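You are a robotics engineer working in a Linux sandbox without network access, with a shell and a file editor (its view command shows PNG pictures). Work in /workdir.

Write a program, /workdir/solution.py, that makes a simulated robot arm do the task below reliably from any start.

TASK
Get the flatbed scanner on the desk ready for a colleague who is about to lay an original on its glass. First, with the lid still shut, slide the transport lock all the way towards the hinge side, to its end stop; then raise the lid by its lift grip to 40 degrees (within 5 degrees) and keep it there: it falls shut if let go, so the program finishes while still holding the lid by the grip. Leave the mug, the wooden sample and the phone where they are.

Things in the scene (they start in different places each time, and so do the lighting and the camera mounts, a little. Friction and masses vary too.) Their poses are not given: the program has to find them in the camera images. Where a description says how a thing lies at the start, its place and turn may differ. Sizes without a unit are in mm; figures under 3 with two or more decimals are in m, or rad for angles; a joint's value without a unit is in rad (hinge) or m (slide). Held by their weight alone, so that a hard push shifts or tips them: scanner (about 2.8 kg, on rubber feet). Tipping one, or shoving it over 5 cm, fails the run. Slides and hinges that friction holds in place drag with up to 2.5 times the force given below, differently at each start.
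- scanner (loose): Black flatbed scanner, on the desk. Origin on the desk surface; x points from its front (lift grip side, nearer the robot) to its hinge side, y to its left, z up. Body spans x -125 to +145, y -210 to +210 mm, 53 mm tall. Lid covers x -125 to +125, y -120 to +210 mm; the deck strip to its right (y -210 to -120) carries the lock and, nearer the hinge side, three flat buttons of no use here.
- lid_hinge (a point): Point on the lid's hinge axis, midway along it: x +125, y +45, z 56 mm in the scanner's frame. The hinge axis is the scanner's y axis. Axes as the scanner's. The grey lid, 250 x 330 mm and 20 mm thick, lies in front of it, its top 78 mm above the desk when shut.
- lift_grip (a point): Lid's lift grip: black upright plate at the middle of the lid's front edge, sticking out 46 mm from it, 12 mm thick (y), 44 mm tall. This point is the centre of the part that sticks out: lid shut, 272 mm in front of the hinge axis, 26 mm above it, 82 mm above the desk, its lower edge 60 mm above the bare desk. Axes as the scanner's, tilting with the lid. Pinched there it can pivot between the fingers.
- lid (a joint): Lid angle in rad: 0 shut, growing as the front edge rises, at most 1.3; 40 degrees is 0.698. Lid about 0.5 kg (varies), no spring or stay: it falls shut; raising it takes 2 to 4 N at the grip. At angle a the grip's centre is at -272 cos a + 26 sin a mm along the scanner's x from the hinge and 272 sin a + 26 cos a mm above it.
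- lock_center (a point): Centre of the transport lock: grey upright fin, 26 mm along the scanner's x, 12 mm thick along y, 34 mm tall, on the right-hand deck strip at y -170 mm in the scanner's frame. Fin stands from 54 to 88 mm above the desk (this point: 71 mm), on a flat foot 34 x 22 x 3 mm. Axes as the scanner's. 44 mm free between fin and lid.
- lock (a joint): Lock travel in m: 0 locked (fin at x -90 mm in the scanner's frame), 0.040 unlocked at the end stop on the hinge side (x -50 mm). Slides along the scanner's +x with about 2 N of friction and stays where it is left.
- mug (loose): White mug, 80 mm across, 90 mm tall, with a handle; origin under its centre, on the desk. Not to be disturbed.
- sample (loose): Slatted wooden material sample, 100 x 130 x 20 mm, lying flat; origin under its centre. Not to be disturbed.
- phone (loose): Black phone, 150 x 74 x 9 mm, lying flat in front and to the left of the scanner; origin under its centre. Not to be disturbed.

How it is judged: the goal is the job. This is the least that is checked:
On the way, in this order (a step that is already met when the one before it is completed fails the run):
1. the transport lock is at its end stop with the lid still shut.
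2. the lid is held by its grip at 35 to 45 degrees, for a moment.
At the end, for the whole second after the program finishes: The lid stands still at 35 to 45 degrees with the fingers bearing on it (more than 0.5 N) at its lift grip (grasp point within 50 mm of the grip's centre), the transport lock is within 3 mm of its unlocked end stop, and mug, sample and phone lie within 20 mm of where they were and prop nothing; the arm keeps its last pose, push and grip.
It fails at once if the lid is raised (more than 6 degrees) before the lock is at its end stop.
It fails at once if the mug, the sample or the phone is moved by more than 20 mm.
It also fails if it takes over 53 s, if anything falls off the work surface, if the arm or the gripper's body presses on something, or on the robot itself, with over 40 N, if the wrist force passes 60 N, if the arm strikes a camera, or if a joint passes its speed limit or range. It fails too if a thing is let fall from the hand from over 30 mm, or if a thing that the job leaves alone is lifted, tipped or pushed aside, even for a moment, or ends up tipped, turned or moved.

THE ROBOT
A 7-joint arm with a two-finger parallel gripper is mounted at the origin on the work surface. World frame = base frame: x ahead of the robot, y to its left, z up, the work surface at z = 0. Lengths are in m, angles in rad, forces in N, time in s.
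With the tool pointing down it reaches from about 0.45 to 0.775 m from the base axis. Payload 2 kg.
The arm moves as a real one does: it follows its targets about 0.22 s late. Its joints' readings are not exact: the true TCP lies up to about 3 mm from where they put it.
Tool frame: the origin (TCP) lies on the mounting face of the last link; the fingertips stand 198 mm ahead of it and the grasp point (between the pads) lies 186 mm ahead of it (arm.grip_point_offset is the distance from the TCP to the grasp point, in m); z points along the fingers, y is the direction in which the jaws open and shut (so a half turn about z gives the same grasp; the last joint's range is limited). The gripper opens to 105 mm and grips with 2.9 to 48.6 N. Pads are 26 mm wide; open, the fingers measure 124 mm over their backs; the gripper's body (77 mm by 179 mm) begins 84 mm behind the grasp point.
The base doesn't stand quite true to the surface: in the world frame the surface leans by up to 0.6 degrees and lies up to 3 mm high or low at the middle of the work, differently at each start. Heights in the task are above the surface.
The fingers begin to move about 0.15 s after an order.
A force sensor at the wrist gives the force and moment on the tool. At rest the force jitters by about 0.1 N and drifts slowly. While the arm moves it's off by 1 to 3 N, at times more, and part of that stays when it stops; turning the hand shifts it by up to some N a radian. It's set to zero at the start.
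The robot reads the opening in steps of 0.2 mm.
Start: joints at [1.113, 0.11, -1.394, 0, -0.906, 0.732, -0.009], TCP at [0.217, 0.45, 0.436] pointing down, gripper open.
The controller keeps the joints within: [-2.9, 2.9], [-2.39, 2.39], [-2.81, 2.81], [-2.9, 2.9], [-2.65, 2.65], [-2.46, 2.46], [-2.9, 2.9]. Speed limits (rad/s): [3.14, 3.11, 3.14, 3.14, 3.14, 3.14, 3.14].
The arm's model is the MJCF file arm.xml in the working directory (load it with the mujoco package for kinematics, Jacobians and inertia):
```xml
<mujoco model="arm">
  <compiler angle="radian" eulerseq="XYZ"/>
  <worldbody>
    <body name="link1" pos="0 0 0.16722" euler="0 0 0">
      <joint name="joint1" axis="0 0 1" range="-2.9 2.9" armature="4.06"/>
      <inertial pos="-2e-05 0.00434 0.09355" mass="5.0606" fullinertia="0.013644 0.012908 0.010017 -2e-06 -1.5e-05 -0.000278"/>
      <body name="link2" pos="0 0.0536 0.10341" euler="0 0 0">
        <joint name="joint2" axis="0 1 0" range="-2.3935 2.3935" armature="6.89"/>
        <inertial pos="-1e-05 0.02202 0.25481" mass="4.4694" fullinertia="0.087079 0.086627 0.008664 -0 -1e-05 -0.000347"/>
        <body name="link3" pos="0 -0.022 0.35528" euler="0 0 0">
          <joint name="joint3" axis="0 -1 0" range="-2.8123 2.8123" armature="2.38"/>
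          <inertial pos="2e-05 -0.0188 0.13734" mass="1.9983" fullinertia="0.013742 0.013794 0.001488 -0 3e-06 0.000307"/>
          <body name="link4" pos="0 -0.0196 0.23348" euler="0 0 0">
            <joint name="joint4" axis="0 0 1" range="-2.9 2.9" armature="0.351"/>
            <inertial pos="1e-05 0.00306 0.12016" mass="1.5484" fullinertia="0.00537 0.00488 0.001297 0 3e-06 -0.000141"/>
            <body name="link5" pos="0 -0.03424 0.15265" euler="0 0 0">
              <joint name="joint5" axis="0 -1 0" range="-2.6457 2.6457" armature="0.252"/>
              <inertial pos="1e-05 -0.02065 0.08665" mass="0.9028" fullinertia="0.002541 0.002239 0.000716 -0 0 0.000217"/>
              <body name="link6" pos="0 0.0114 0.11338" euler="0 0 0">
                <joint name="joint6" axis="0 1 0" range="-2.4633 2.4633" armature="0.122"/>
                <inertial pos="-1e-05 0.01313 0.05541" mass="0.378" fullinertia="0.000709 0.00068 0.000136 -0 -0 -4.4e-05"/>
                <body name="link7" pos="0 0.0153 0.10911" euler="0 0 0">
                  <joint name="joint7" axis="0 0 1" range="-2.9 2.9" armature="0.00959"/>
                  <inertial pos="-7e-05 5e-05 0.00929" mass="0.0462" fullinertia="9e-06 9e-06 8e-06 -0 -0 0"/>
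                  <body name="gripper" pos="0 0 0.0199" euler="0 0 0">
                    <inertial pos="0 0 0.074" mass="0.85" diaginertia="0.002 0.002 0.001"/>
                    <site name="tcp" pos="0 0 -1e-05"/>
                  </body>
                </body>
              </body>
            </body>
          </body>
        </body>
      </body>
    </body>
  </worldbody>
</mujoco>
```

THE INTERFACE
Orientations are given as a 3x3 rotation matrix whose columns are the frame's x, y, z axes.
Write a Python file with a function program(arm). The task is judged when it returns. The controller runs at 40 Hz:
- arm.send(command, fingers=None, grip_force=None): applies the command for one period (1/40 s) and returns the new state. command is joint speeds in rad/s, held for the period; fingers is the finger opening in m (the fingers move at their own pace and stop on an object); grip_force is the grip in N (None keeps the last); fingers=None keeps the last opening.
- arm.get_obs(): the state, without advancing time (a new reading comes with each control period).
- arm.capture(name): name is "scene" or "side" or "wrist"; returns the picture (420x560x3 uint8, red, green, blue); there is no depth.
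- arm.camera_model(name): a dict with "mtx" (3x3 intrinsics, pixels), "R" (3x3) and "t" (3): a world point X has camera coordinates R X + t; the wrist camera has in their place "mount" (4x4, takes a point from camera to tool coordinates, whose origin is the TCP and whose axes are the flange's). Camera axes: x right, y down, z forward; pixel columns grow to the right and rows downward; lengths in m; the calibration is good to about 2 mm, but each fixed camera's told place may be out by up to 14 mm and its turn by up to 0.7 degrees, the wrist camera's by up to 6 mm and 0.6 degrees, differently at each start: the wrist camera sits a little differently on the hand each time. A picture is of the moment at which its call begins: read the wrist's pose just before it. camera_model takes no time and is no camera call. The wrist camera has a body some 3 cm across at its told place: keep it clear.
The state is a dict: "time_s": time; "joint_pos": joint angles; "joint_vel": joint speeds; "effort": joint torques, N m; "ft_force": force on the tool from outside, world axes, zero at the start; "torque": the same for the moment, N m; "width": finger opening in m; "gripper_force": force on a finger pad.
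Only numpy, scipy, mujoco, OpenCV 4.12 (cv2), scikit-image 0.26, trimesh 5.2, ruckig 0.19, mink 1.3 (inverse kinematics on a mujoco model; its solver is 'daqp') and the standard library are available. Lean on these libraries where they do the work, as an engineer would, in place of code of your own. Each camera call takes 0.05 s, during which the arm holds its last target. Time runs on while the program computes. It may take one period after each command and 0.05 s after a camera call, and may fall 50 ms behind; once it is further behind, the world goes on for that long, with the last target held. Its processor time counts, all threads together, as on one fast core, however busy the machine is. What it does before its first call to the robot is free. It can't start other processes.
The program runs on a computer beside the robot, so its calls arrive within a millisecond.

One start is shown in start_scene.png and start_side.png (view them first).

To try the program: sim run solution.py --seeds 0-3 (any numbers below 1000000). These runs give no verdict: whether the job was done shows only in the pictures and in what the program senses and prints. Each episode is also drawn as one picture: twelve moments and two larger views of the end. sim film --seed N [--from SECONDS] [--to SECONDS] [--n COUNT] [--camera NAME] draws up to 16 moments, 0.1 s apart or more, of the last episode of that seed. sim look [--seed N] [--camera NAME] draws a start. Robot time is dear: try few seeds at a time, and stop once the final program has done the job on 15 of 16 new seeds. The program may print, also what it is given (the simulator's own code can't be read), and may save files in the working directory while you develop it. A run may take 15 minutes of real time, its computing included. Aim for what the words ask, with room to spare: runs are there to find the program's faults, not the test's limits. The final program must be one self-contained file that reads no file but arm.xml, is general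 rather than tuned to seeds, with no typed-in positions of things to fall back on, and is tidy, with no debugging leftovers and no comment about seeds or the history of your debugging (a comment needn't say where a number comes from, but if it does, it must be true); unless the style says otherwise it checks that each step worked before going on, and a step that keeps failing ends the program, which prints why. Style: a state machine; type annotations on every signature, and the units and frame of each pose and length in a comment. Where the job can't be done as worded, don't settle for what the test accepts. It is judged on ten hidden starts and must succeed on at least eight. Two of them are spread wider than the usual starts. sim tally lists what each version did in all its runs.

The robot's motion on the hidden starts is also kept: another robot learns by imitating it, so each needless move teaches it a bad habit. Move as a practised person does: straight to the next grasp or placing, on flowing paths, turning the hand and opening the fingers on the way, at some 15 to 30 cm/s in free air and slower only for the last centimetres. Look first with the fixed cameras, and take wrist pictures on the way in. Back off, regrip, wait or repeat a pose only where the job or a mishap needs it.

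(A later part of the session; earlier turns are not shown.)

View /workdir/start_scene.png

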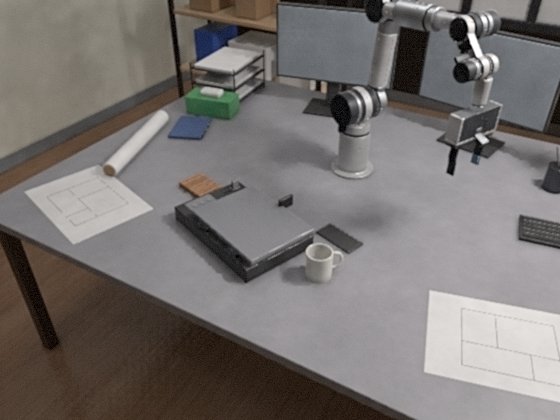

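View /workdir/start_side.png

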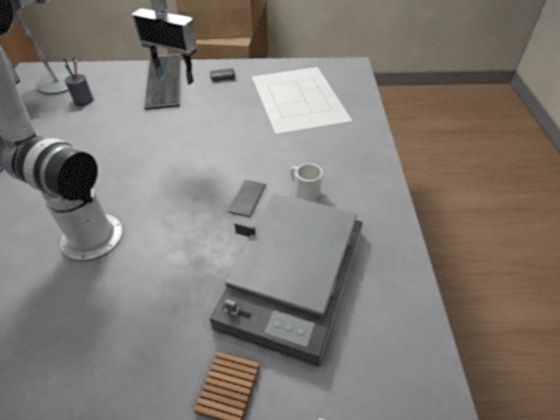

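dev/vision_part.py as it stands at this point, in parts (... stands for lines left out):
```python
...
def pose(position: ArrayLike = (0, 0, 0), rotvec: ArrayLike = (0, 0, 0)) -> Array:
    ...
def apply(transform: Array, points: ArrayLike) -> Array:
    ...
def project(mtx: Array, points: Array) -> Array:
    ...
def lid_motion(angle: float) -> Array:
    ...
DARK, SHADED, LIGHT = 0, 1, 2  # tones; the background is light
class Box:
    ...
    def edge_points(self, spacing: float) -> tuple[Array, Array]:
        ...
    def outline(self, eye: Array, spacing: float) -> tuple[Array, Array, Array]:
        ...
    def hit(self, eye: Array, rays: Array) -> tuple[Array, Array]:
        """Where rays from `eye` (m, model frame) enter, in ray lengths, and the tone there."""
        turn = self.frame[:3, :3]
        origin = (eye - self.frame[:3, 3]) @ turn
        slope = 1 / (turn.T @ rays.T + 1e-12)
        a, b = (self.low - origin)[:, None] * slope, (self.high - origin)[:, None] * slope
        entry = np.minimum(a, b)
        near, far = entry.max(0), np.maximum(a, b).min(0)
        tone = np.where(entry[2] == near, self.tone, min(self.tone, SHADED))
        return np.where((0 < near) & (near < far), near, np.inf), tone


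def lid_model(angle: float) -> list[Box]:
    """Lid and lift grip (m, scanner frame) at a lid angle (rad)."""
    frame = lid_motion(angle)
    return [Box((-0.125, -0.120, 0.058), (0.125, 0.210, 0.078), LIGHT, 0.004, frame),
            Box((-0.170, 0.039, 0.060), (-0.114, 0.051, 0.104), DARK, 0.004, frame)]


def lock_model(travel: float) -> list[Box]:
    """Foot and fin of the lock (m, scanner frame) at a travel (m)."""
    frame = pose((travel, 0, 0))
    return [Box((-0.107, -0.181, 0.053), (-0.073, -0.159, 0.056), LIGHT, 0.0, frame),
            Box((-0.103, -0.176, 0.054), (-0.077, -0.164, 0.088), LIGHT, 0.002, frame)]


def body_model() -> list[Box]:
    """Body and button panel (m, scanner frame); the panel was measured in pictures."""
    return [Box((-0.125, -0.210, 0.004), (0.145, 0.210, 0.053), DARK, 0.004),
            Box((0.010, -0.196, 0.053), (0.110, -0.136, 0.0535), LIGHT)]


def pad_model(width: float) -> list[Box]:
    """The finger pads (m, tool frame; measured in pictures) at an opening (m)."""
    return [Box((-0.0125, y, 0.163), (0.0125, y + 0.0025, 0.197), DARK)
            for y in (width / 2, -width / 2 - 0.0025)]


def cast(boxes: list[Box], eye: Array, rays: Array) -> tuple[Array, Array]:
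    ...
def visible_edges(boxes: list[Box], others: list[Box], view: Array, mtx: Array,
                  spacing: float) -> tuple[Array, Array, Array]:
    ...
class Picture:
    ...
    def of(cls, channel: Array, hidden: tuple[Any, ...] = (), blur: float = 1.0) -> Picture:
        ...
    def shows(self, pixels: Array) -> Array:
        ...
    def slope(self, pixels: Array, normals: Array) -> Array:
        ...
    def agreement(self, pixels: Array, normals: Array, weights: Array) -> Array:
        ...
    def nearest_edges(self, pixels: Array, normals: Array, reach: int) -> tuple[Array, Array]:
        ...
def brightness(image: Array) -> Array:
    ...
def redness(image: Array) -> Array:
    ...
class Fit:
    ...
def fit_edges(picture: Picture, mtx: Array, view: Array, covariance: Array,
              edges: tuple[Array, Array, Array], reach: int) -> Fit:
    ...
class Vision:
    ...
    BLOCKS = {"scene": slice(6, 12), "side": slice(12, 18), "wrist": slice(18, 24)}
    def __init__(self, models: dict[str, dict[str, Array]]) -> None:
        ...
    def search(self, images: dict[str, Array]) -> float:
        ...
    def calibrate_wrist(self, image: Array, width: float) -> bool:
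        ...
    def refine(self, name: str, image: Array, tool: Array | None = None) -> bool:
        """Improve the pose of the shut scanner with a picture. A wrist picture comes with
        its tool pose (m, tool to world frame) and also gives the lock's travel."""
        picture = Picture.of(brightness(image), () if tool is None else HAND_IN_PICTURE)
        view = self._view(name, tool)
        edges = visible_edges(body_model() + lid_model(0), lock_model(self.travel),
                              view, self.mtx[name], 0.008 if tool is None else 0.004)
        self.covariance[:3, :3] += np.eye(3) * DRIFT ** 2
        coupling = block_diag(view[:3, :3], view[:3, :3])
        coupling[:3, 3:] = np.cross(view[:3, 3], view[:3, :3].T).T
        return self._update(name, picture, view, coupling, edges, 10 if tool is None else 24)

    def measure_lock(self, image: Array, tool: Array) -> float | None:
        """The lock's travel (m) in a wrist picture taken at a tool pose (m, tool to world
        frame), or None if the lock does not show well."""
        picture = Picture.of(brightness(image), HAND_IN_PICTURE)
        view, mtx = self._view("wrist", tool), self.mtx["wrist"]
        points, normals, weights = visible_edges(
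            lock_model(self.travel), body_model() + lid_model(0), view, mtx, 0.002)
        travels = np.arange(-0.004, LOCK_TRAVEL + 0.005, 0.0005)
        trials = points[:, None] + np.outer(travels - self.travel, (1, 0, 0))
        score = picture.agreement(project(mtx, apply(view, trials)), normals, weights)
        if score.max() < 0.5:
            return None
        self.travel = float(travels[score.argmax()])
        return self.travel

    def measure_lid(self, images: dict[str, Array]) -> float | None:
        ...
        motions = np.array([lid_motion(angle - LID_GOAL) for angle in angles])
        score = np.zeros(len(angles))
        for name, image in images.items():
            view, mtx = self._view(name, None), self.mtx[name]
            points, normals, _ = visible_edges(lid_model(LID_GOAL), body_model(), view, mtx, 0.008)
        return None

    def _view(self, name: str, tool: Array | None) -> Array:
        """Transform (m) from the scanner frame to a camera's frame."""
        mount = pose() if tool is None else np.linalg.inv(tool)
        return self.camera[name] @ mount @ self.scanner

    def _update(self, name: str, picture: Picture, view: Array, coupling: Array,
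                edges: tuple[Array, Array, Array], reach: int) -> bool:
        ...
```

```bash
cd /workdir; python - <<'E'
import numpy as np
M=np.array([[-5.69876846e-04,9.72876853e-01,2.31322943e-01,-6.75567477e-02],[-9.99999730e-01,-6.61576223e-04,3.18842134e-04,9.11637626e-03],[4.63231891e-04,-2.31322699e-01,9.72876968e-01,1.94462552e-02],[0,0,0,1]])
print(M@[-.004,-.0028,.061,1],M@[.0228,-.0028,.061,1])
v=open('dev/vision_part.py').read()
v=v.replace('''    tone: int
    radius''','''    top: int  # tone of the faces across z
    side: int  # tone of the other faces
    radius''').replace("self.tone, min(self.tone, SHADED))","self.top, self.side)")
v=v.replace("0.078), LIGHT, 0.004","0.078), LIGHT, SHADED, 0.004").replace("0.104), DARK,","0.104), DARK, DARK,").replace("0.056), LIGHT,","0.056), LIGHT, LIGHT,").replace("0.088), LIGHT,","0.088), LIGHT, LIGHT,").replace("0.053), DARK,","0.053), DARK, DARK,").replace("0.0535), LIGHT)","0.0535), LIGHT, LIGHT)").replace("0.197), DARK)","0.197), DARK, DARK)")
v=v.replace("(0.010, -0.196, 0.053), (0.110, -0.136,","(0.010, -0.198, 0.053), (0.110, -0.137,")
v=v.replace("() if tool is None else HAND_IN_PICTURE","() if tool is None else self._hand_regions()").replace("HAND_IN_PICTURE","self._hand_regions()")
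v=v.replace('''    def _view(''','''    def _hand_regions(self) -> tuple[Any, ...]:
        """The parts of a wrist picture that the fingers and the gripper's bracket may cover."""
        corners = project(self.mtx["wrist"], apply(self.camera["wrist"], BRACKET_EDGE)).astype(int)
        (left, top), (right, _) = corners.min(0) - 14, corners.max(0) + 14
        return np.s_[top:, left:right], np.s_[FINGER_ROW:]

    def _view(''')
open('dev/vision_part.py','w').write(v)
head='''"""Unlock a flatbed scanner, then raise its lid to 40 degrees and hold it there.

The scanner is found by fitting an edge model to the fixed cameras' pictures and to wrist
pictures taken on the way in. The hand points down throughout: it pinches the lock's fin and
slides it to the end stop, then pinches the lift grip and carries it round the hinge.

Frames: world (the arm's base); tool (TCP, z along the fingers); camera (x right, y down,
z forward); scanner (origin on the desk, x towards the hinge, y to its left, z up).
"""
from __future__ import annotations

from collections import Counter
from collections.abc import Callable, Iterator
from dataclasses import dataclass, field
from enum import Enum, auto
from typing import Any

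import cv2
import mink
import mujoco
import numpy as np
import ruckig
from numpy.typing import ArrayLike
from scipy import ndimage
from scipy.interpolate import BPoly
from scipy.linalg import block_diag

Array = np.ndarray

cv2.setNumThreads(1)
ARM_MODEL = mujoco.MjModel.from_xml_path("arm.xml")
PERIOD = 1 / 40  # s

# The scanner
HINGE = np.array([0.125, 0.045, 0.056])  # m, scanner frame
LOCK_PINCH = np.array([-0.090, -0.170, 0.078])  # m, scanner frame: grasp point on the locked fin
GRIP_PINCH = np.array([-0.150, 0.045, 0.086])  # m, scanner frame: grasp point on the lift grip
LOOKOUT = np.array([-0.170, -0.110, 0.220])  # m, scanner frame: grasp point for a second look
LOCK_TRAVEL = 0.040  # m along the scanner's x, to the end stop
PLATE_THICKNESS = 0.012  # m, of both the fin and the grip
LID_GOAL = np.radians(40)  # rad

# Motion
OPENING = 0.048  # m between the pads, which leaves a finger clear of the lid beside the fin
TRAVEL_SPEED = 0.28  # m/s
LIFT_SPEED = 0.16  # m/s
SLIDE_SPEED = 0.06  # m/s
CREEP_SPEED = 0.015  # m/s, into the end stop
LOCK_GRIP = 8.0  # N
LID_GRIP = 20.0  # N
END_STOP_FORCE = 8.0  # N, above the most that the lock's friction can be
BUMP_FORCE = 15.0  # N
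MAX_FAILURES = 3  # of any one step

# Vision
FIXED_CAMERAS = ("scene", "side")
STRONG_EDGE = 0.05  # change of a picture channel per pixel
EDGE_NOISE = 2.0  # pixels
MIN_SUPPORT = 0.35  # share of a model's edges that a picture must show in place
BRACKET_EDGE = np.array([[-0.056, 0.013, 0.0795], [-0.056, -0.0137, 0.0795]])  # m, tool frame
FINGER_ROW = 218  # row of the wrist picture above which the fingers never show
# Standard deviations of position (m) and turn (rad) in the frame of the thing concerned
SCANNER_DOUBT = np.array([0.03, 0.03, 0.003, 0.006, 0.006, 0.08])
FIXED_DOUBT = np.repeat([0.008, 0.007], 3)
WRIST_DOUBT = np.repeat([0.0035, 0.006], 3)
PICTURE_DOUBT = np.repeat([0.0005, 0.001], 3)
DRIFT = 0.001  # m, scanner frame: doubt added between two pictures


'''
ctl='''

# ---------------------------------------------------------------- motion


class StepFailed(Exception):
    """A step's check did not pass; the message says why."""


class Hand:
    """Moves the grasp point with the tool pointing down."""

    def __init__(self, arm: Any) -> None:
        self.arm = arm
        self.state = arm.get_obs()
        self.commanded = mink.Configuration(ARM_MODEL, np.array(self.state["joint_pos"]))
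        self.measured = mink.Configuration(ARM_MODEL)
        self.reach = mink.FrameTask("tcp", "site", position_cost=1.0, orientation_cost=0.5)
        self.posture = mink.PostureTask(ARM_MODEL, cost=[0, 0, 0, 0.02, 0.005, 0.005, 0])
        self.posture.set_target(self.commanded.q)
        self.limits = [mink.ConfigurationLimit(ARM_MODEL), mink.VelocityLimit(
            ARM_MODEL, {f"joint{n}": 2.0 for n in range(1, 8)})]  # rad/s
        self.target = self.position()  # m, world frame: commanded grasp point
        self.yaw = heading(-self.tool())  # rad, world frame: commanded heading of the tool's -x
        self.fingers: float | None = None  # m, commanded opening
        self.grip: float | None = None  # N

    def tool(self) -> Array:
        """Measured pose (m, tool to world frame)."""
        self.measured.update(self.state["joint_pos"])
        return self.measured.get_transform_frame_to_world("tcp", "site").as_matrix()

    def position(self) -> Array:
        """Measured grasp point (m, world frame)."""
        return apply(self.tool(), (0, 0, self.arm.grip_point_offset))

    def force(self) -> Array:
        """Force on the hand (N, world frame)."""
        return np.array(self.state["ft_force"])

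    def step(self, target: Array, yaw: float) -> None:
        """Spend one period moving to a grasp point (m) and heading (rad) in the world frame."""
        self.target, self.yaw = target, yaw
        tcp = target + (0, 0, self.arm.grip_point_offset)
        self.reach.set_target(mink.SE3.from_matrix(pose(tcp, (0, 0, yaw)) @ np.diag([-1, 1, -1, 1])))
        speeds = mink.solve_ik(self.commanded, [self.reach, self.posture], PERIOD, "daqp",
                               damping=1e-4, limits=self.limits)
        self.commanded.integrate_inplace(speeds, PERIOD)
        self.state = self.arm.send(speeds, fingers=self.fingers, grip_force=self.grip)

    def hold_until(self, done: Callable[[], bool], timeout: float) -> bool:
        """Keep the target until `done` or for `timeout` (s). Returns whether it was done."""
        for _ in range(round(timeout / PERIOD)):
            if done():
                return True
            self.step(self.target, self.yaw)
        return done()

    def holds_plate(self) -> bool:
        """Whether the fingers press on something as thick as the fin or the grip."""
        return (abs(self.state["width"] - PLATE_THICKNESS) < 0.003
                and self.state["gripper_force"] > self.grip / 2)

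    def pinch(self, grip: float) -> bool:
        """Close with a force (N). Returns whether a plate is held."""
        self.fingers, self.grip = 0.0, grip
        return self.hold_until(self.holds_plate, 1.5)

    def release(self) -> None:
        """Start opening and wait until the pads are off the plate."""
        self.fingers = OPENING
        if not self.hold_until(lambda: self.state["width"] > PLATE_THICKNESS + 0.002, 1.0):
            raise StepFailed("the fingers did not open")

    def sweep(self, via: list[Array], goal: Callable[[], tuple[Array, float]]) -> Iterator[None]:
        """Follow a Bezier curve with inner control points `via` (m, world frame), yielding
        after each period. `goal` gives the end point (m) and heading (rad) in the world frame;
        changes to it on the way are blended in."""
        (end, end_yaw), start_yaw, start_force = goal(), self.yaw, self.force()
        curve = BPoly(np.array([self.target, *via, end])[:, None], [0, 1])
        knots = np.linspace(0, 1, 400)
        lengths = np.r_[0, np.linalg.norm(np.diff(curve(knots), axis=0), axis=1).cumsum()]
        # Axes: distance along the curve (m), shift of the goal (m, 3 axes), its turn (rad).
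        ramp = Ramp([TRAVEL_SPEED, 0.05, 0.05, 0.05, 0.2], [0.45, 0.2, 0.2, 0.2, 1.0])
        while not ramp.arrived:
            point, yaw = goal()
            distance, *shift, turn = ramp.advance([lengths[-1], *(point - end), yaw - end_yaw])
            turned = np.sin(np.pi / 2 * min(distance / (0.8 * lengths[-1]), 1))
            self.step(curve(np.interp(distance, lengths, knots)) + shift,
                      start_yaw + turned * (end_yaw - start_yaw) + turn)
            if np.linalg.norm(self.force() - start_force) > BUMP_FORCE:
                raise StepFailed("the hand bumped into something")
            yield


class Ramp:
    """Jerk-limited motion of independent axes that start at zero and at rest."""

    def __init__(self, speeds: list[float], accelerations: list[float]) -> None:
        self.planner = ruckig.Ruckig(len(speeds), PERIOD)
        self.input = ruckig.InputParameter(len(speeds))
        self.output = ruckig.OutputParameter(len(speeds))
        self.input.current_position = [0.0] * len(speeds)
        self.input.max_velocity, self.input.max_acceleration = speeds, accelerations
        self.input.max_jerk = [8 * limit for limit in accelerations]
        self.input.synchronization = ruckig.Synchronization.No
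        self.arrived = False

    def advance(self, goal: list[float], end_speed: float = 0.0) -> list[float]:
        """The positions one period nearer to `goal`, which is reached at `end_speed`."""
        self.input.target_position = goal
        self.input.target_velocity = [end_speed] * len(goal)
        self.arrived = self.planner.update(self.input, self.output) == ruckig.Result.Finished
        self.output.pass_to_input(self.input)
        return self.output.new_position


def heading(transform: Array) -> float:
    """Direction (rad, about the parent frame's z) of a frame's x axis."""
    return float(np.arctan2(transform[1, 0], transform[0, 0]))


# ---------------------------------------------------------------- the job


class State(Enum):
    LOOK = auto()
    REACH_LOCK = auto()
    SLIDE_LOCK = auto()
    REACH_GRIP = auto()
    RAISE_LID = auto()
    CHECK_LID = auto()
    BACK_OFF = auto()
    DONE = auto()


class Job:
    """The state machine: each state's method returns the next state or raises StepFailed."""

    def __init__(self, arm: Any) -> None:
        self.arm = arm
        self.hand = Hand(arm)
        self.vision = Vision({name: arm.camera_model(name) for name in Vision.BLOCKS})
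        self.lid_angle = 0.0  # rad, as commanded

    def run(self) -> None:
        steps = {State.LOOK: self.look, State.REACH_LOCK: self.reach_lock,
                 State.SLIDE_LOCK: self.slide_lock, State.REACH_GRIP: self.reach_grip,
                 State.RAISE_LID: self.raise_lid, State.CHECK_LID: self.check_lid,
                 State.BACK_OFF: self.back_off}
        state, failures = State.LOOK, Counter[State]()
        while state is not State.DONE:
            try:
                state = steps[state]()
            except StepFailed as reason:
                failures[state] += 1
                print(f"{state.name} failed: {reason}")
                if failures[state] == MAX_FAILURES:
                    print(f"Giving up: {state.name} failed {MAX_FAILURES} times.")
                    return
                state = State.LOOK if state is State.LOOK else State.BACK_OFF

    def look(self) -> State:
        """Find the scanner with the fixed cameras and calibrate the wrist camera."""
        self.vision = Vision({name: self.arm.camera_model(name) for name in Vision.BLOCKS})
        images = self.fixed_images()
        if self.vision.search(images) < 0.25:
            raise StepFailed("no scanner in the fixed cameras' pictures")
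        if not any([self.vision.refine(name, image) for name, image in images.items()]):
            raise StepFailed("the scanner's edges do not fit the fixed cameras' pictures")
        if not self.vision.calibrate_wrist(self.arm.capture("wrist"), self.hand.state["width"]):
            raise StepFailed("the wrist camera does not show the finger pads")
        return State.REACH_LOCK

    def reach_lock(self) -> State:
        """Swoop down astride the fin from the front, looking at it on the way."""
        hand, seen = self.hand, False
        end, _ = self.lock_goal()
        via = [hand.target + (end - hand.target) * (1 / 3, 1 / 3, 0),
               end + self.vision.scanner[:3, :3] @ (-0.07, 0, 0.20)]
        looks = [0.26, 0.19, 0.12]  # m from the fin
        hand.fingers = OPENING
        for _ in hand.sweep(via, self.lock_goal):
            if looks and np.linalg.norm(hand.position() - end) < looks[0]:
                looks.pop(0)
                seen |= self.wrist_look() is not None
                if not looks and not seen:
                    raise StepFailed("the wrist camera did not find the lock")
        return State.SLIDE_LOCK

    def slide_lock(self) -> State:
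        """Pinch the fin and slide it until the end stop pushes back."""
        hand, forward = self.hand, self.vision.scanner[:3, 0]
        free_force = hand.force()
        if not hand.pinch(LOCK_GRIP):
            raise StepFailed("the fingers did not close on the fin")
        start, left = hand.target, LOCK_TRAVEL - self.vision.travel  # m, world frame; m
        ramp, slid = Ramp([SLIDE_SPEED], [0.3]), 0.0
        while (free_force - hand.force()) @ forward < END_STOP_FORCE:
            if slid > left + 0.012:
                raise StepFailed("no end stop was felt")
            if ramp.arrived:
                slid += CREEP_SPEED * PERIOD
            else:
                slid, = ramp.advance([max(left - 0.002, 0.002)], CREEP_SPEED)
            hand.step(start + slid * forward, hand.yaw)
        short = left - (hand.position() - start) @ forward  # m
        hand.release()
        if short > 0.005:
            raise StepFailed(f"the lock stuck {1000 * short:.0f} mm before its end stop")
        self.vision.travel = LOCK_TRAVEL
        return State.REACH_GRIP

    def reach_grip(self) -> State:
        """Hop over the lid and down astride the grip, checking the lock on the way."""
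        hand, looked = self.hand, False
        end, _ = self.grip_goal()
        crest = end[2] + 0.115  # m, world frame: height of the control points
        via = [np.r_[hand.target[:2], crest], np.r_[end[:2], crest]]
        for _ in hand.sweep(via, self.grip_goal):
            if not looked and np.linalg.norm((hand.position() - end)[:2]) < 0.17:
                looked, travel = True, self.wrist_look()
                if travel is not None and travel < LOCK_TRAVEL - 0.0025:
                    raise StepFailed(f"the lock shows at only {1000 * travel:.1f} mm")
        return State.RAISE_LID

    def raise_lid(self) -> State:
        """Pinch the grip and carry it round the hinge."""
        if not self.hand.pinch(LID_GRIP):
            raise StepFailed("the fingers did not close on the grip")
        self.turn_lid(LID_GOAL)
        return State.CHECK_LID

    def check_lid(self) -> State:
        self.hand.hold_until(lambda: False, 0.5)
        return State.DONE

    def back_off(self) -> State:
        raise StepFailed("todo")

    def turn_lid(self, turn: float) -> None:
        """Turn the held lid by an angle (rad), letting the grip pivot between the pads."""
        hand, scanner, first = self.hand, self.vision.scanner, self.lid_angle
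        start = apply(np.linalg.inv(scanner), hand.target)  # m, scanner frame
        radius = float(np.linalg.norm(GRIP_PINCH - HINGE))  # m
        ramp = Ramp([LIFT_SPEED / radius], [0.3 / radius])
        while not ramp.arrived:
            turned, = ramp.advance([turn])
            self.lid_angle = first + turned
            hand.step(apply(scanner @ lid_motion(turned), start), hand.yaw)
            if not hand.holds_plate():
                raise StepFailed("the grip slipped from the fingers")

    def lock_goal(self) -> tuple[Array, float]:
        """Grasp point (m) and heading (rad) in the world frame for pinching the fin."""
        return self.goal_at(LOCK_PINCH + (self.vision.travel, 0, 0))

    def grip_goal(self) -> tuple[Array, float]:
        """Grasp point (m) and heading (rad) in the world frame for pinching the grip."""
        return self.goal_at(GRIP_PINCH)

    def goal_at(self, point: Array) -> tuple[Array, float]:
        """A point of the scanner (m, scanner frame) and its heading (rad), in the world frame."""
        return apply(self.vision.scanner, point), heading(self.vision.scanner)

    def fixed_images(self) -> dict[str, Array]:
        return {name: self.arm.capture(name) for name in FIXED_CAMERAS}

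    def wrist_look(self) -> float | None:
        """Refine the scanner's pose with a wrist picture. Returns the lock's travel (m) if seen."""
        tool, image = self.hand.tool(), self.arm.capture("wrist")
        if not self.vision.refine("wrist", image, tool):
            return None
        return self.vision.measure_lock(image, tool)


def program(arm: Any) -> None:
    Job(arm).run()
'''
open('solution.py','w').write(head+v+ctl)
E
cat > dev/logwrap.py <<'E'


import pickle, time
class Rec:
    def __init__(s,arm): s.a=arm; s.log=[]; s.pics=[]; s.grip_point_offset=arm.grip_point_offset; s.job=None; s.ev=[]
    def get_obs(s): return s.a.get_obs()
    def camera_model(s,n): return s.a.camera_model(n)
    def capture(s,n):
        T=s.job.hand.tool(); o=s.job.hand.state; im=s.a.capture(n); s.pics.append((n,T,o,im)); return im
    def send(s,v,**k):
        o=s.a.send(v,**k); h=s.job.hand; h.state=o
        s.log.append((o,h.target.copy(),h.position(),s.job.vision.scanner.copy(),np.array(v))); return o
def program(arm):
    r=Rec(arm); j=r.job=Job(r)
    upd=Vision._update; ml=Vision.measure_lock
    def u(self,name,*a):
        ok=upd(self,name,*a); print('  %.2f'%j.hand.state['time_s'],name,ok,(apply(self.scanner,LOCK_PINCH)*1000).round(1),(apply(self.scanner,GRIP_PINCH)*1000).round(1),round(np.degrees(heading(self.scanner)),2)); return ok
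    def m(self,*a):
        t=ml(self,*a); print('     lock',t); return t
    Vision._update=u; Vision.measure_lock=m
    try:
        j.run()
        for n in Vision.BLOCKS: r.capture(n)
        for _ in range(40): r.send(np.zeros(7))
    finally:
        Vision._update=upd; Vision.measure_lock=ml
        v=j.vision
        pickle.dump(dict(log=r.log,pics=r.pics,models={n:arm.camera_model(n) for n in Vision.BLOCKS},scanner=v.scanner,camera=v.camera),open(f'/workdir/data/r{time.time_ns()}.pkl','wb'))
E
cat > dev/plot.py <<'E'
import pickle,glob,sys,numpy as np
np.set_printoptions(precision=1,suppress=True,linewidth=170,floatmode='fixed')
L=pickle.load(open(sorted(glob.glob('data/r*.pkl'))[int(sys.argv[1])],'rb'))
S=L['scanner'];R=S[:3,:3]
for o,t,p,_,v in L['log'][::int(sys.argv[2])]:
    if o['time_s']>float(sys.argv[3]): print('%.2f'%o['time_s'],(t-S[:3,3])@R*1000,(p-S[:3,3])@R*1000,o['ft_force']@R,'w %.1f g %.1f'%(o['width']*1000,o['gripper_force']))
E
cat solution.py dev/logwrap.py > dev/run.py; sim run dev/run.py --seeds 1; python dev/plot.py -1 2 3.2
```

```text
[-0.05616782  0.01313768  0.0794376   1.        ] [-0.0561831  -0.01366232  0.07945002  1.        ]
seed 1: ran (12.61 s, 0.08 s of it while the program computed)
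  peaks (forces smoothed over 0.04 s; joint_speed as a share of its limit): {'wrist_N': 16.33, 'joint_speed': 0.22}
  printed:
      0.00 scene True [523.9 -38.4  76.9] [430.4 164.3  85.2] 9.16
      0.00 side True [520.9 -39.1  76.1] [428.2 163.9  84.6] 8.96
      0.00 wrist True [520.9 -39.1  76.1] [428.2 163.9  84.6] 8.96
      2.18 wrist True [519.2 -37.4  76.5] [427.1 165.8  85.2] 8.81
         lock 0.0055
      2.51 wrist True [519.4 -37.6  76.6] [427.1 165.6  85.7] 8.84
         lock 0.006
      2.83 wrist True [519.4 -37.5  77.2] [427.1 165.7  86.2] 8.84
         lock 0.0055
      6.38 wrist True [520.4 -38.4  76.9] [428.1 164.8  85.9] 8.84
         lock None
seed 1 drawn, picture: /workdir/pics/film_24_1.png
1 run
3.21 [ -88.3 -168.8   86.8] [-104.2 -162.9  115.6] [-0.9 -0.4 -1.0] w 48.0 g 0.0
3.26 [ -87.0 -168.9   83.2] [-101.4 -164.7  108.5] [-1.3  0.1 -0.5] w 48.0 g 0.0
3.31 [ -86.1 -169.0   80.6] [ -98.6 -166.1  102.0] [-2.1  0.5 -0.5] w 48.0 g 0.0
3.36 [ -85.5 -169.0   79.1] [ -95.5 -167.1   96.3] [-2.4  0.3 -0.4] w 48.0 g 0.0
3.41 [ -85.3 -169.0   78.4] [ -92.8 -167.8   91.5] [-1.2 -0.1 -0.0] w 48.0 g 0.0
3.46 [ -85.3 -169.0   78.3] [ -90.6 -168.3   87.5] [-1.7 -0.1  0.1] w 48.0 g 0.0
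3.51 [ -85.3 -169.0   78.3] [ -89.1 -168.7   84.5] [-1.9  0.4 -0.5] w 48.0 g 0.0
3.56 [ -85.3 -169.0   78.3] [ -87.9 -169.0   82.5] [-1.6  0.1 -0.6] w 48.0 g 0.0
3.61 [ -85.3 -169.0   78.3] [ -87.0 -169.2   81.3] [-1.5  0.3 -0.5] w 48.0 g 0.0
3.66 [ -85.3 -169.0   78.3] [ -86.4 -169.3   80.5] [-1.8  0.1 -0.5] w 46.8 g 0.0
3.71 [ -85.3 -169.0   78.3] [ -85.8 -169.5   80.2] [-1.6  0.2 -0.5] w 40.9 g 0.0
3.76 [ -85.3 -169.0   78.3] [ -85.5 -169.5   79.9] [-1.7  0.2 -0.5] w 33.2 g 0.0
3.81 [ -85.3 -169.0   78.3] [ -85.3 -169.6   79.8] [-1.9  0.4 -0.4] w 24.9 g 0.0
3.86 [ -85.3 -169.0   78.3] [ -85.2 -169.6   79.6] [-1.7  0.5 -0.3] w 16.3 g 0.0
3.91 [ -85.3 -169.0   78.3] [ -85.1 -169.4   79.5] [-2.0  6.8  2.7] w 11.9 g 8.0
3.96 [ -85.1 -169.0   78.3] [ -85.1 -169.5   79.5] [-2.9  6.9  3.7] w 11.9 g 8.0
4.01 [ -84.5 -169.0   78.3] [ -85.1 -169.4   79.5] [-3.2  7.1  3.9] w 11.9 g 8.0
4.06 [ -83.2 -169.0   78.3] [ -85.1 -169.4   79.5] [-3.6  7.1  4.4] w 11.9 g 8.0
4.11 [ -81.1 -169.0   78.3] [ -85.1 -169.5   79.5] [-5.5  7.5  5.8] w 11.9 g 8.0
4.16 [ -78.5 -169.0   78.3] [ -84.7 -169.5   79.5] [-6.3  9.2  6.7] w 11.9 g 8.0
4.21 [ -75.5 -169.0   78.3] [ -83.9 -169.6   79.4] [-6.2 10.1  6.5] w 11.9 g 8.0
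4.26 [ -72.5 -169.0   78.3] [ -82.5 -169.9   79.5] [-6.4  9.6  6.3] w 11.9 g 8.0
4.31 [ -69.5 -169.0   78.3] [ -80.9 -170.3   79.4] [-6.1  9.7  6.4] w 11.9 g 8.0
4.36 [ -66.5 -169.0   78.3] [ -78.7 -170.7   79.4] [-6.2  9.2  6.4] w 11.9 g 8.0
4.41 [ -63.5 -169.0   78.3] [ -76.1 -170.8   79.5] [-6.6  9.7  6.8] w 11.9 g 8.0
4.46 [ -60.6 -169.0   78.3] [ -73.3 -170.9   79.4] [-6.4  9.7  6.5] w 11.9 g 8.0
4.51 [ -57.9 -169.0   78.3] [ -70.3 -170.9   79.4] [-6.2  9.8  6.1] w 11.9 g 8.0
4.56 [ -55.7 -169.0   78.3] [ -67.2 -171.0   79.4] [-6.0  9.9  6.1] w 11.9 g 8.0
4.61 [ -54.2 -169.0   78.3] [ -64.0 -171.0   79.4] [-5.8  9.5  6.2] w 11.9 g 8.0
4.66 [ -53.3 -169.0   78.3] [ -61.3 -171.0   79.4] [-6.0  9.5  6.2] w 11.9 g 8.0
4.71 [ -52.5 -169.0   78.3] [ -58.9 -171.0   79.4] [-5.9  9.5  6.1] w 11.9 g 8.0
4.76 [ -51.8 -169.0   78.3] [ -56.8 -171.0   79.3] [-5.8  9.9  6.5] w 11.9 g 8.0
4.81 [ -51.0 -169.0   78.3] [ -55.2 -171.0   79.3] [-5.9 10.2  6.5] w 11.9 g 8.0
4.86 [ -50.3 -169.0   78.3] [ -53.9 -171.0   79.3] [-5.8 10.1  6.4] w 11.9 g 8.0
4.91 [ -49.5 -169.0   78.3] [ -52.8 -170.9   79.3] [-6.2  9.9  6.1] w 11.9 g 8.0
4.96 [ -48.8 -169.0   78.3] [ -51.9 -170.9   79.3] [-6.4  9.7  5.8] w 11.9 g 8.0
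5.01 [ -48.0 -169.0   78.3] [ -51.0 -170.9   79.3] [-6.3 10.0  5.8] w 11.9 g 8.0
5.06 [ -47.3 -169.0   78.3] [ -50.2 -170.9   79.4] [-6.2 10.1  5.9] w 11.9 g 8.0
5.11 [ -46.5 -169.0   78.3] [ -49.8 -170.9   79.3] [-7.7  8.3  7.4] w 11.9 g 8.0
5.16 [ -45.8 -169.0   78.3] [ -49.7 -170.9   79.3] [-9.3  7.9  8.3] w 11.9 g 8.0
5.21 [ -45.8 -169.0   78.3] [ -49.7 -170.9   79.3] [-10.6   7.7   9.6] w 11.9 g 8.0
5.26 [ -45.8 -169.0   78.3] [ -49.6 -170.9   79.3] [-12.0   7.6  10.6] w 11.9 g 8.0
5.31 [ -45.8 -169.0   78.3] [ -49.5 -170.9   79.2] [-12.7   7.3  10.7] w 11.9 g 8.0
5.36 [ -45.8 -169.0   78.3] [ -47.5 -171.5   79.1] [-1.3 -0.2  0.3] w 15.7 g 0.0
5.41 [ -45.8 -169.0   78.4] [ -46.3 -171.7   79.2] [-1.6 -0.0  0.1] w 22.8 g 0.0
5.46 [ -45.8 -169.0   78.9] [ -45.9 -171.8   79.2] [-1.9  0.1  0.1] w 30.8 g 0.0
5.51 [ -45.8 -169.0   80.4] [ -45.6 -171.6   79.2] [-1.8 -0.1  0.2] w 39.3 g 0.0
5.56 [ -45.8 -168.9   82.9] [ -45.4 -171.2   79.3] [-1.6 -0.1  0.1] w 45.0 g 0.0
5.61 [ -46.0 -168.6   86.5] [ -45.0 -170.7   79.5] [-2.1  0.2 -0.1] w 47.0 g 0.0
5.66 [ -46.2 -168.1   91.3] [ -44.4 -170.4   80.0] [-2.2  0.2 -0.0] w 47.6 g 0.0
5.71 [ -46.7 -167.2   97.1] [ -43.4 -170.2   80.7] [-1.9 -0.0 -0.5] w 47.9 g 0.0
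5.76 [ -47.5 -165.5  103.9] [ -43.6 -169.7   82.0] [-1.6  0.1 -0.7] w 48.0 g 0.0
5.81 [ -48.8 -163.0  111.5] [ -44.9 -168.9   84.7] [-2.2 -0.2 -1.0] w 48.0 g 0.0
5.86 [ -50.6 -159.2  119.8] [ -45.8 -168.0   89.2] [-1.8 -0.3 -0.7] w 48.0 g 0.0
5.91 [ -53.2 -154.0  128.4] [ -46.4 -166.7   95.4] [-2.0  0.6 -0.8] w 48.0 g 0.0
5.96 [ -56.5 -147.2  137.1] [ -47.2 -164.8  102.6] [-2.2 -0.2 -0.8] w 48.0 g 0.0
6.01 [ -60.7 -138.6  145.3] [ -48.3 -162.0  110.5] [-1.7 -0.3 -0.1] w 48.0 g 0.0
6.06 [ -65.7 -128.5  152.8] [ -50.0 -158.1  118.9] [-1.2 -0.8  0.4] w 48.0 g 0.0
6.11 [ -71.1 -117.3  159.1] [ -52.3 -152.8  127.5] [-2.0  0.4 -0.5] w 48.0 g 0.0
6.16 [ -76.9 -105.6  164.1] [ -54.1 -146.4  137.0] [-1.3 -0.2 -0.6] w 48.0 g 0.0
6.21 [-82.8 -93.5 167.8] [ -56.0 -138.6  146.4] [-1.4 -0.1  0.9] w 48.0 g 0.0
6.26 [-88.9 -81.1 170.3] [ -59.4 -129.4  154.5] [-1.2  0.2  1.0] w 48.0 g 0.0
6.31 [-95.0 -68.6 171.7] [ -64.1 -119.0  161.0] [-1.4 -0.4  0.1] w 48.0 g 0.0
6.36 [-101.1  -56.0  172.0] [ -69.5 -107.8  166.1] [-1.7  0.3  0.1] w 48.0 g 0.0
6.46 [-107.3  -43.4  171.2] [-80.9 -84.0 173.1] [-1.8  0.2 -0.3] w 48.0 g 0.0
6.51 [-113.2  -31.1  169.2] [-86.5 -72.7 175.1] [-1.8  0.3  0.3] w 48.0 g 0.0
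6.56 [-119.0  -19.2  165.9] [-91.3 -63.0 176.2] [-1.7  0.6  0.4] w 48.0 g 0.0
6.61 [-124.5   -7.6  161.5] [-96.3 -53.4 176.3] [-1.7 -0.0 -0.2] w 48.0 g 0.0
6.66 [-129.9    3.6  155.9] [-102.3  -43.2  175.4] [-2.0 -0.6  0.2] w 48.0 g 0.0
6.71 [-134.9   13.9  149.1] [-109.3  -32.5  173.3] [-3.3 -1.1  1.5] w 48.0 g 0.0
6.76 [-139.2   22.7  141.4] [-115.6  -21.6  170.1] [-1.9 -0.2  0.8] w 48.0 g 0.0
6.81 [-142.6   29.8  133.3] [-120.6  -10.6  166.1] [-1.8  0.7 -0.4] w 48.0 g 0.0
6.86 [-145.3   35.2  125.1] [-125.5   -0.1  161.0] [-1.4  1.1  0.3] w 48.0 g 0.0
6.91 [-147.1   39.0  117.2] [-130.1    9.7  154.9] [-2.5  0.5 -0.1] w 48.0 g 0.0
6.96 [-148.4   41.7  109.9] [-134.2   18.2  148.0] [-2.7  1.2  0.5] w 48.0 g 0.0
7.01 [-149.2   43.3  103.3] [-137.8   25.4  140.7] [-2.4  0.4 -0.3] w 48.0 g 0.0
7.06 [-149.7   44.3   97.8] [-140.7   31.2  133.7] [-1.9  0.3 -0.5] w 48.0 g 0.0
7.11 [-149.9   44.7   93.3] [-142.7   35.8  127.4] [-2.3  1.4  0.7] w 48.0 g 0.0
7.16 [-150.0   44.9   89.9] [-143.7   39.3  121.0] [-2.1  1.4 -0.0] w 48.0 g 0.0
7.21 [-150.0   45.0   87.6] [-144.9   41.5  114.0] [-2.2  0.3 -0.2] w 48.0 g 0.0
7.26 [-150.0   45.0   86.4] [-146.3   42.9  107.0] [-2.0 -0.0 -0.4] w 48.0 g 0.0
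7.31 [-150.0   45.0   86.0] [-147.6   43.6  101.0] [-2.3  0.1 -0.1] w 48.0 g 0.0
7.36 [-150.0   45.0   86.0] [-148.5   44.0   96.3] [-2.6  0.0 -0.0] w 48.0 g 0.0
7.41 [-150.0   45.0   86.0] [-149.1   44.3   92.9] [-2.1 -0.2 -0.2] w 48.0 g 0.0
7.46 [-150.0   45.0   86.0] [-149.2   44.5   90.7] [-1.9  0.1  0.0] w 48.0 g 0.0
7.51 [-150.0   45.0   86.0] [-149.3   44.6   89.3] [-2.1  0.0  0.1] w 48.0 g 0.0
7.56 [-150.0   45.0   86.0] [-149.2   44.8   88.5] [-1.9  0.0 -0.0] w 44.2 g 0.0
7.61 [-150.0   45.0   86.0] [-149.1   44.9   88.0] [-1.9  0.3 -0.0] w 37.3 g 0.0
7.66 [-150.0   45.0   86.0] [-149.1   44.9   87.7] [-2.1  0.1  0.2] w 29.1 g 0.0
7.71 [-150.0   45.0   86.0] [-149.2   45.0   87.4] [-1.6  0.2  0.1] w 20.7 g 0.0
7.76 [-150.0   45.0   86.0] [-149.3   44.7   87.3] [ -0.5 -12.5   1.8] w 12.1 g 5.8
7.81 [-150.0   45.0   86.0] [-149.3   44.7   87.2] [-1.6 -1.8  3.3] w 11.9 g 20.0
7.86 [-150.0   45.0   86.2] [-149.2   44.8   87.2] [-1.6 -1.8  3.2] w 11.9 g 20.0
7.91 [-149.9   45.0   86.8] [-149.3   44.7   87.2] [-1.6 -1.7  3.2] w 11.9 g 20.0
7.96 [-149.8   45.0   88.1] [-149.3   44.7   87.2] [-1.8 -1.8  3.0] w 11.9 g 20.0
8.01 [-149.5   45.0   90.1] [-149.2   44.8   87.2] [-1.8 -1.6  3.3] w 11.9 g 20.0
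8.06 [-149.2   45.0   92.9] [-149.2   44.8   87.2] [-1.9 -1.5  3.4] w 11.9 g 20.0
8.11 [-148.7   45.0   96.4] [-149.3   44.7   87.2] [-1.7 -1.7  3.2] w 11.9 g 20.0
8.16 [-148.0   45.0  100.7] [-149.2   44.7   87.2] [-1.6 -1.5  3.2] w 11.9 g 20.0
8.21 [-147.1   45.0  105.7] [-149.2   44.7   87.4] [ 0.5 -1.3 -3.3] w 11.9 g 20.0
8.26 [-146.0   45.0  111.4] [-149.1   44.7   88.9] [ 2.1 -2.3 -4.6] w 11.9 g 20.0
8.31 [-144.6   45.0  117.8] [-148.7   44.8   92.2] [ 2.6 -3.7 -4.3] w 11.9 g 20.0
8.36 [-142.9   45.0  124.9] [-148.1   44.9   96.9] [ 2.0 -6.4 -4.2] w 11.9 g 20.0
8.41 [-140.9   45.0  132.4] [-147.3   44.9  102.0] [ 2.1 -6.2 -4.0] w 11.9 g 20.0
8.46 [-138.6   45.0  140.0] [-146.3   45.0  107.6] [ 1.6 -6.6 -4.3] w 11.9 g 20.0
8.51 [-136.0   45.0  147.6] [-145.2   45.2  113.5] [ 1.3 -6.3 -4.2] w 11.9 g 20.0
8.56 [-133.3   45.0  155.1] [-143.8   45.5  120.1] [ 0.7 -6.1 -4.3] w 11.9 g 20.0
8.61 [-130.3   45.0  162.6] [-142.1   45.9  126.9] [ 0.6 -5.8 -4.5] w 11.9 g 20.0
8.66 [-127.1   45.0  169.9] [-140.2   46.4  134.1] [-0.1 -6.6 -4.4] w 11.9 g 20.0
8.71 [-123.7   45.0  177.1] [-137.9   46.8  141.4] [ 0.2 -7.2 -4.4] w 11.9 g 20.0
8.76 [-120.1   45.0  184.3] [-135.2   47.2  149.3] [ 0.6 -7.1 -4.5] w 11.9 g 20.0
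8.81 [-116.3   45.0  191.3] [-132.0   47.4  157.7] [ 0.6 -7.2 -4.4] w 11.9 g 20.0
8.86 [-112.3   45.0  198.2] [-128.5   47.5  166.1] [ 0.2 -7.3 -3.9] w 11.9 g 20.0
8.91 [-108.1   45.0  205.0] [-125.0   47.6  173.9] [-0.3 -6.9 -5.1] w 11.9 g 20.0
8.96 [-103.6   45.0  211.7] [-121.3   47.6  181.2] [ 0.1 -6.4 -4.9] w 11.9 g 20.0
9.01 [-99.0  45.0 218.3] [-117.6   47.6  188.3] [ 0.4 -6.6 -5.5] w 11.9 g 20.0
9.06 [-94.3  45.0 224.6] [-113.7   47.7  195.1] [ 1.2 -6.7 -5.3] w 11.9 g 20.0
9.11 [-89.7  45.0 230.4] [-109.6   47.7  201.9] [ 0.3 -6.7 -5.0] w 11.9 g 20.0
9.16 [-85.4  45.0 235.6] [-105.3   47.7  208.5] [ 0.6 -6.3 -4.8] w 11.9 g 20.0
9.21 [-81.4  45.0 240.2] [-100.9   47.8  215.0] [ 0.6 -6.2 -4.6] w 11.9 g 20.0
9.26 [-77.8  45.0 244.1] [-96.4  47.8 221.1] [ 0.7 -6.0 -5.1] w 11.9 g 20.0
9.31 [-74.7  45.0 247.4] [-92.0  47.8 226.8] [ 0.8 -6.0 -5.5] w 11.9 g 20.0
9.36 [-72.1  45.0 250.1] [-87.8  47.9 232.0] [ 0.3 -6.7 -5.4] w 11.9 g 20.0
9.41 [-69.9  45.0 252.3] [-83.8  47.9 236.7] [ 0.6 -5.7 -5.9] w 11.9 g 20.0
9.46 [-68.3  45.0 253.9] [-80.3  47.9 240.7] [ 0.7 -5.8 -6.1] w 11.9 g 20.0
9.51 [-67.2  45.0 255.0] [-77.1  47.9 244.1] [ 0.6 -6.0 -5.8] w 11.9 g 20.0
9.56 [-66.6  45.0 255.5] [-74.4  47.9 247.0] [ 1.2 -5.7 -5.6] w 11.9 g 20.0
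9.61 [-66.4  45.0 255.7] [-72.1  47.9 249.3] [ 0.7 -5.7 -5.8] w 11.9 g 20.0
9.66 [-66.4  45.0 255.7] [-70.3  47.9 251.2] [ 0.8 -6.2 -5.9] w 11.9 g 20.0
9.71 [-66.4  45.0 255.7] [-69.0  47.9 252.5] [ 1.2 -5.7 -6.1] w 11.9 g 20.0
9.76 [-66.4  45.0 255.7] [-68.1  48.0 253.4] [ 1.0 -5.8 -6.2] w 11.9 g 20.0
9.81 [-66.4  45.0 255.7] [-67.5  47.9 253.9] [ 1.3 -6.0 -6.7] w 11.9 g 20.0
9.86 [-66.4  45.0 255.7] [-67.1  48.0 254.3] [ 1.7 -5.8 -7.5] w 11.9 g 20.0
9.91 [-66.4  45.0 255.7] [-66.9  48.0 254.5] [ 2.0 -5.8 -8.0] w 11.9 g 20.0
9.96 [-66.4  45.0 255.7] [-66.8  47.9 254.6] [ 2.4 -5.7 -8.5] w 11.9 g 20.0
10.01 [-66.4  45.0 255.7] [-66.8  48.0 254.7] [ 2.3 -4.3 -8.7] w 11.9 g 20.0
10.06 [-66.4  45.0 255.7] [-66.7  48.0 254.7] [ 2.6 -4.4 -8.9] w 11.9 g 20.0
10.11 [-66.4  45.0 255.7] [-66.7  48.0 254.8] [ 2.6 -4.4 -8.9] w 11.9 g 20.0
10.16 [-66.4  45.0 255.7] [-66.7  48.0 254.7] [ 3.0 -4.7 -9.2] w 11.9 g 20.0
10.36 [-66.4  45.0 255.7] [-66.7  48.0 254.7] [ 3.1 -4.5 -9.5] w 11.9 g 20.0
10.41 [-66.4  45.0 255.7] [-66.7  48.0 254.7] [ 3.2 -4.4 -9.3] w 11.9 g 20.0
10.46 [-66.4  45.0 255.7] [-66.7  48.0 254.8] [ 3.2 -4.4 -9.5] w 11.9 g 20.0
10.51 [-66.4  45.0 255.7] [-66.7  48.0 254.8] [ 3.4 -4.5 -9.3] w 11.9 g 20.0
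10.56 [-66.4  45.0 255.7] [-66.7  48.0 254.8] [ 3.3 -4.6 -9.5] w 11.9 g 20.0
10.61 [-66.4  45.0 255.7] [-66.7  48.0 254.8] [ 3.2 -4.5 -9.4] w 11.9 g 20.0
10.66 [-66.4  45.0 255.7] [-66.7  48.0 254.8] [ 3.2 -4.4 -9.3] w 11.9 g 20.0
10.71 [-66.4  45.0 255.7] [-66.7  48.0 254.8] [ 3.4 -4.5 -9.5] w 11.9 g 20.0
10.76 [-66.4  45.0 255.7] [-66.7  48.0 254.8] [ 3.0 -4.6 -9.5] w 11.9 g 20.0
10.81 [-66.4  45.0 255.7] [-66.7  48.0 254.8] [ 3.1 -4.6 -9.5] w 11.9 g 20.0
10.86 [-66.4  45.0 255.7] [-66.7  48.0 254.8] [ 3.4 -4.5 -9.4] w 11.9 g 20.0
10.91 [-66.4  45.0 255.7] [-66.7  48.0 254.8] [ 3.3 -4.6 -9.5] w 11.9 g 20.0
10.96 [-66.4  45.0 255.7] [-66.7  48.0 254.8] [ 3.4 -4.4 -9.4] w 11.9 g 20.0
11.01 [-66.4  45.0 255.7] [-66.7  48.0 254.7] [ 3.1 -4.6 -9.5] w 11.9 g 20.0
11.06 [-66.4  45.0 255.7] [-66.7  48.0 254.8] [ 3.3 -4.6 -9.5] w 11.9 g 20.0
11.11 [-66.4  45.0 255.7] [-66.7  48.0 254.8] [ 3.4 -4.5 -9.3] w 11.9 g 20.0
11.16 [-66.4  45.0 255.7] [-66.7  48.0 254.8] [ 3.3 -4.5 -9.6] w 11.9 g 20.0
11.21 [-66.4  45.0 255.7] [-66.7  48.0 254.7] [ 3.2 -4.6 -9.3] w 11.9 g 20.0
11.26 [-66.4  45.0 255.7] [-66.7  48.0 254.8] [ 3.3 -4.5 -9.3] w 11.9 g 20.0
11.31 [-66.4  45.0 255.7] [-66.7  48.0 254.8] [ 3.3 -4.6 -9.5] w 11.9 g 20.0
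```

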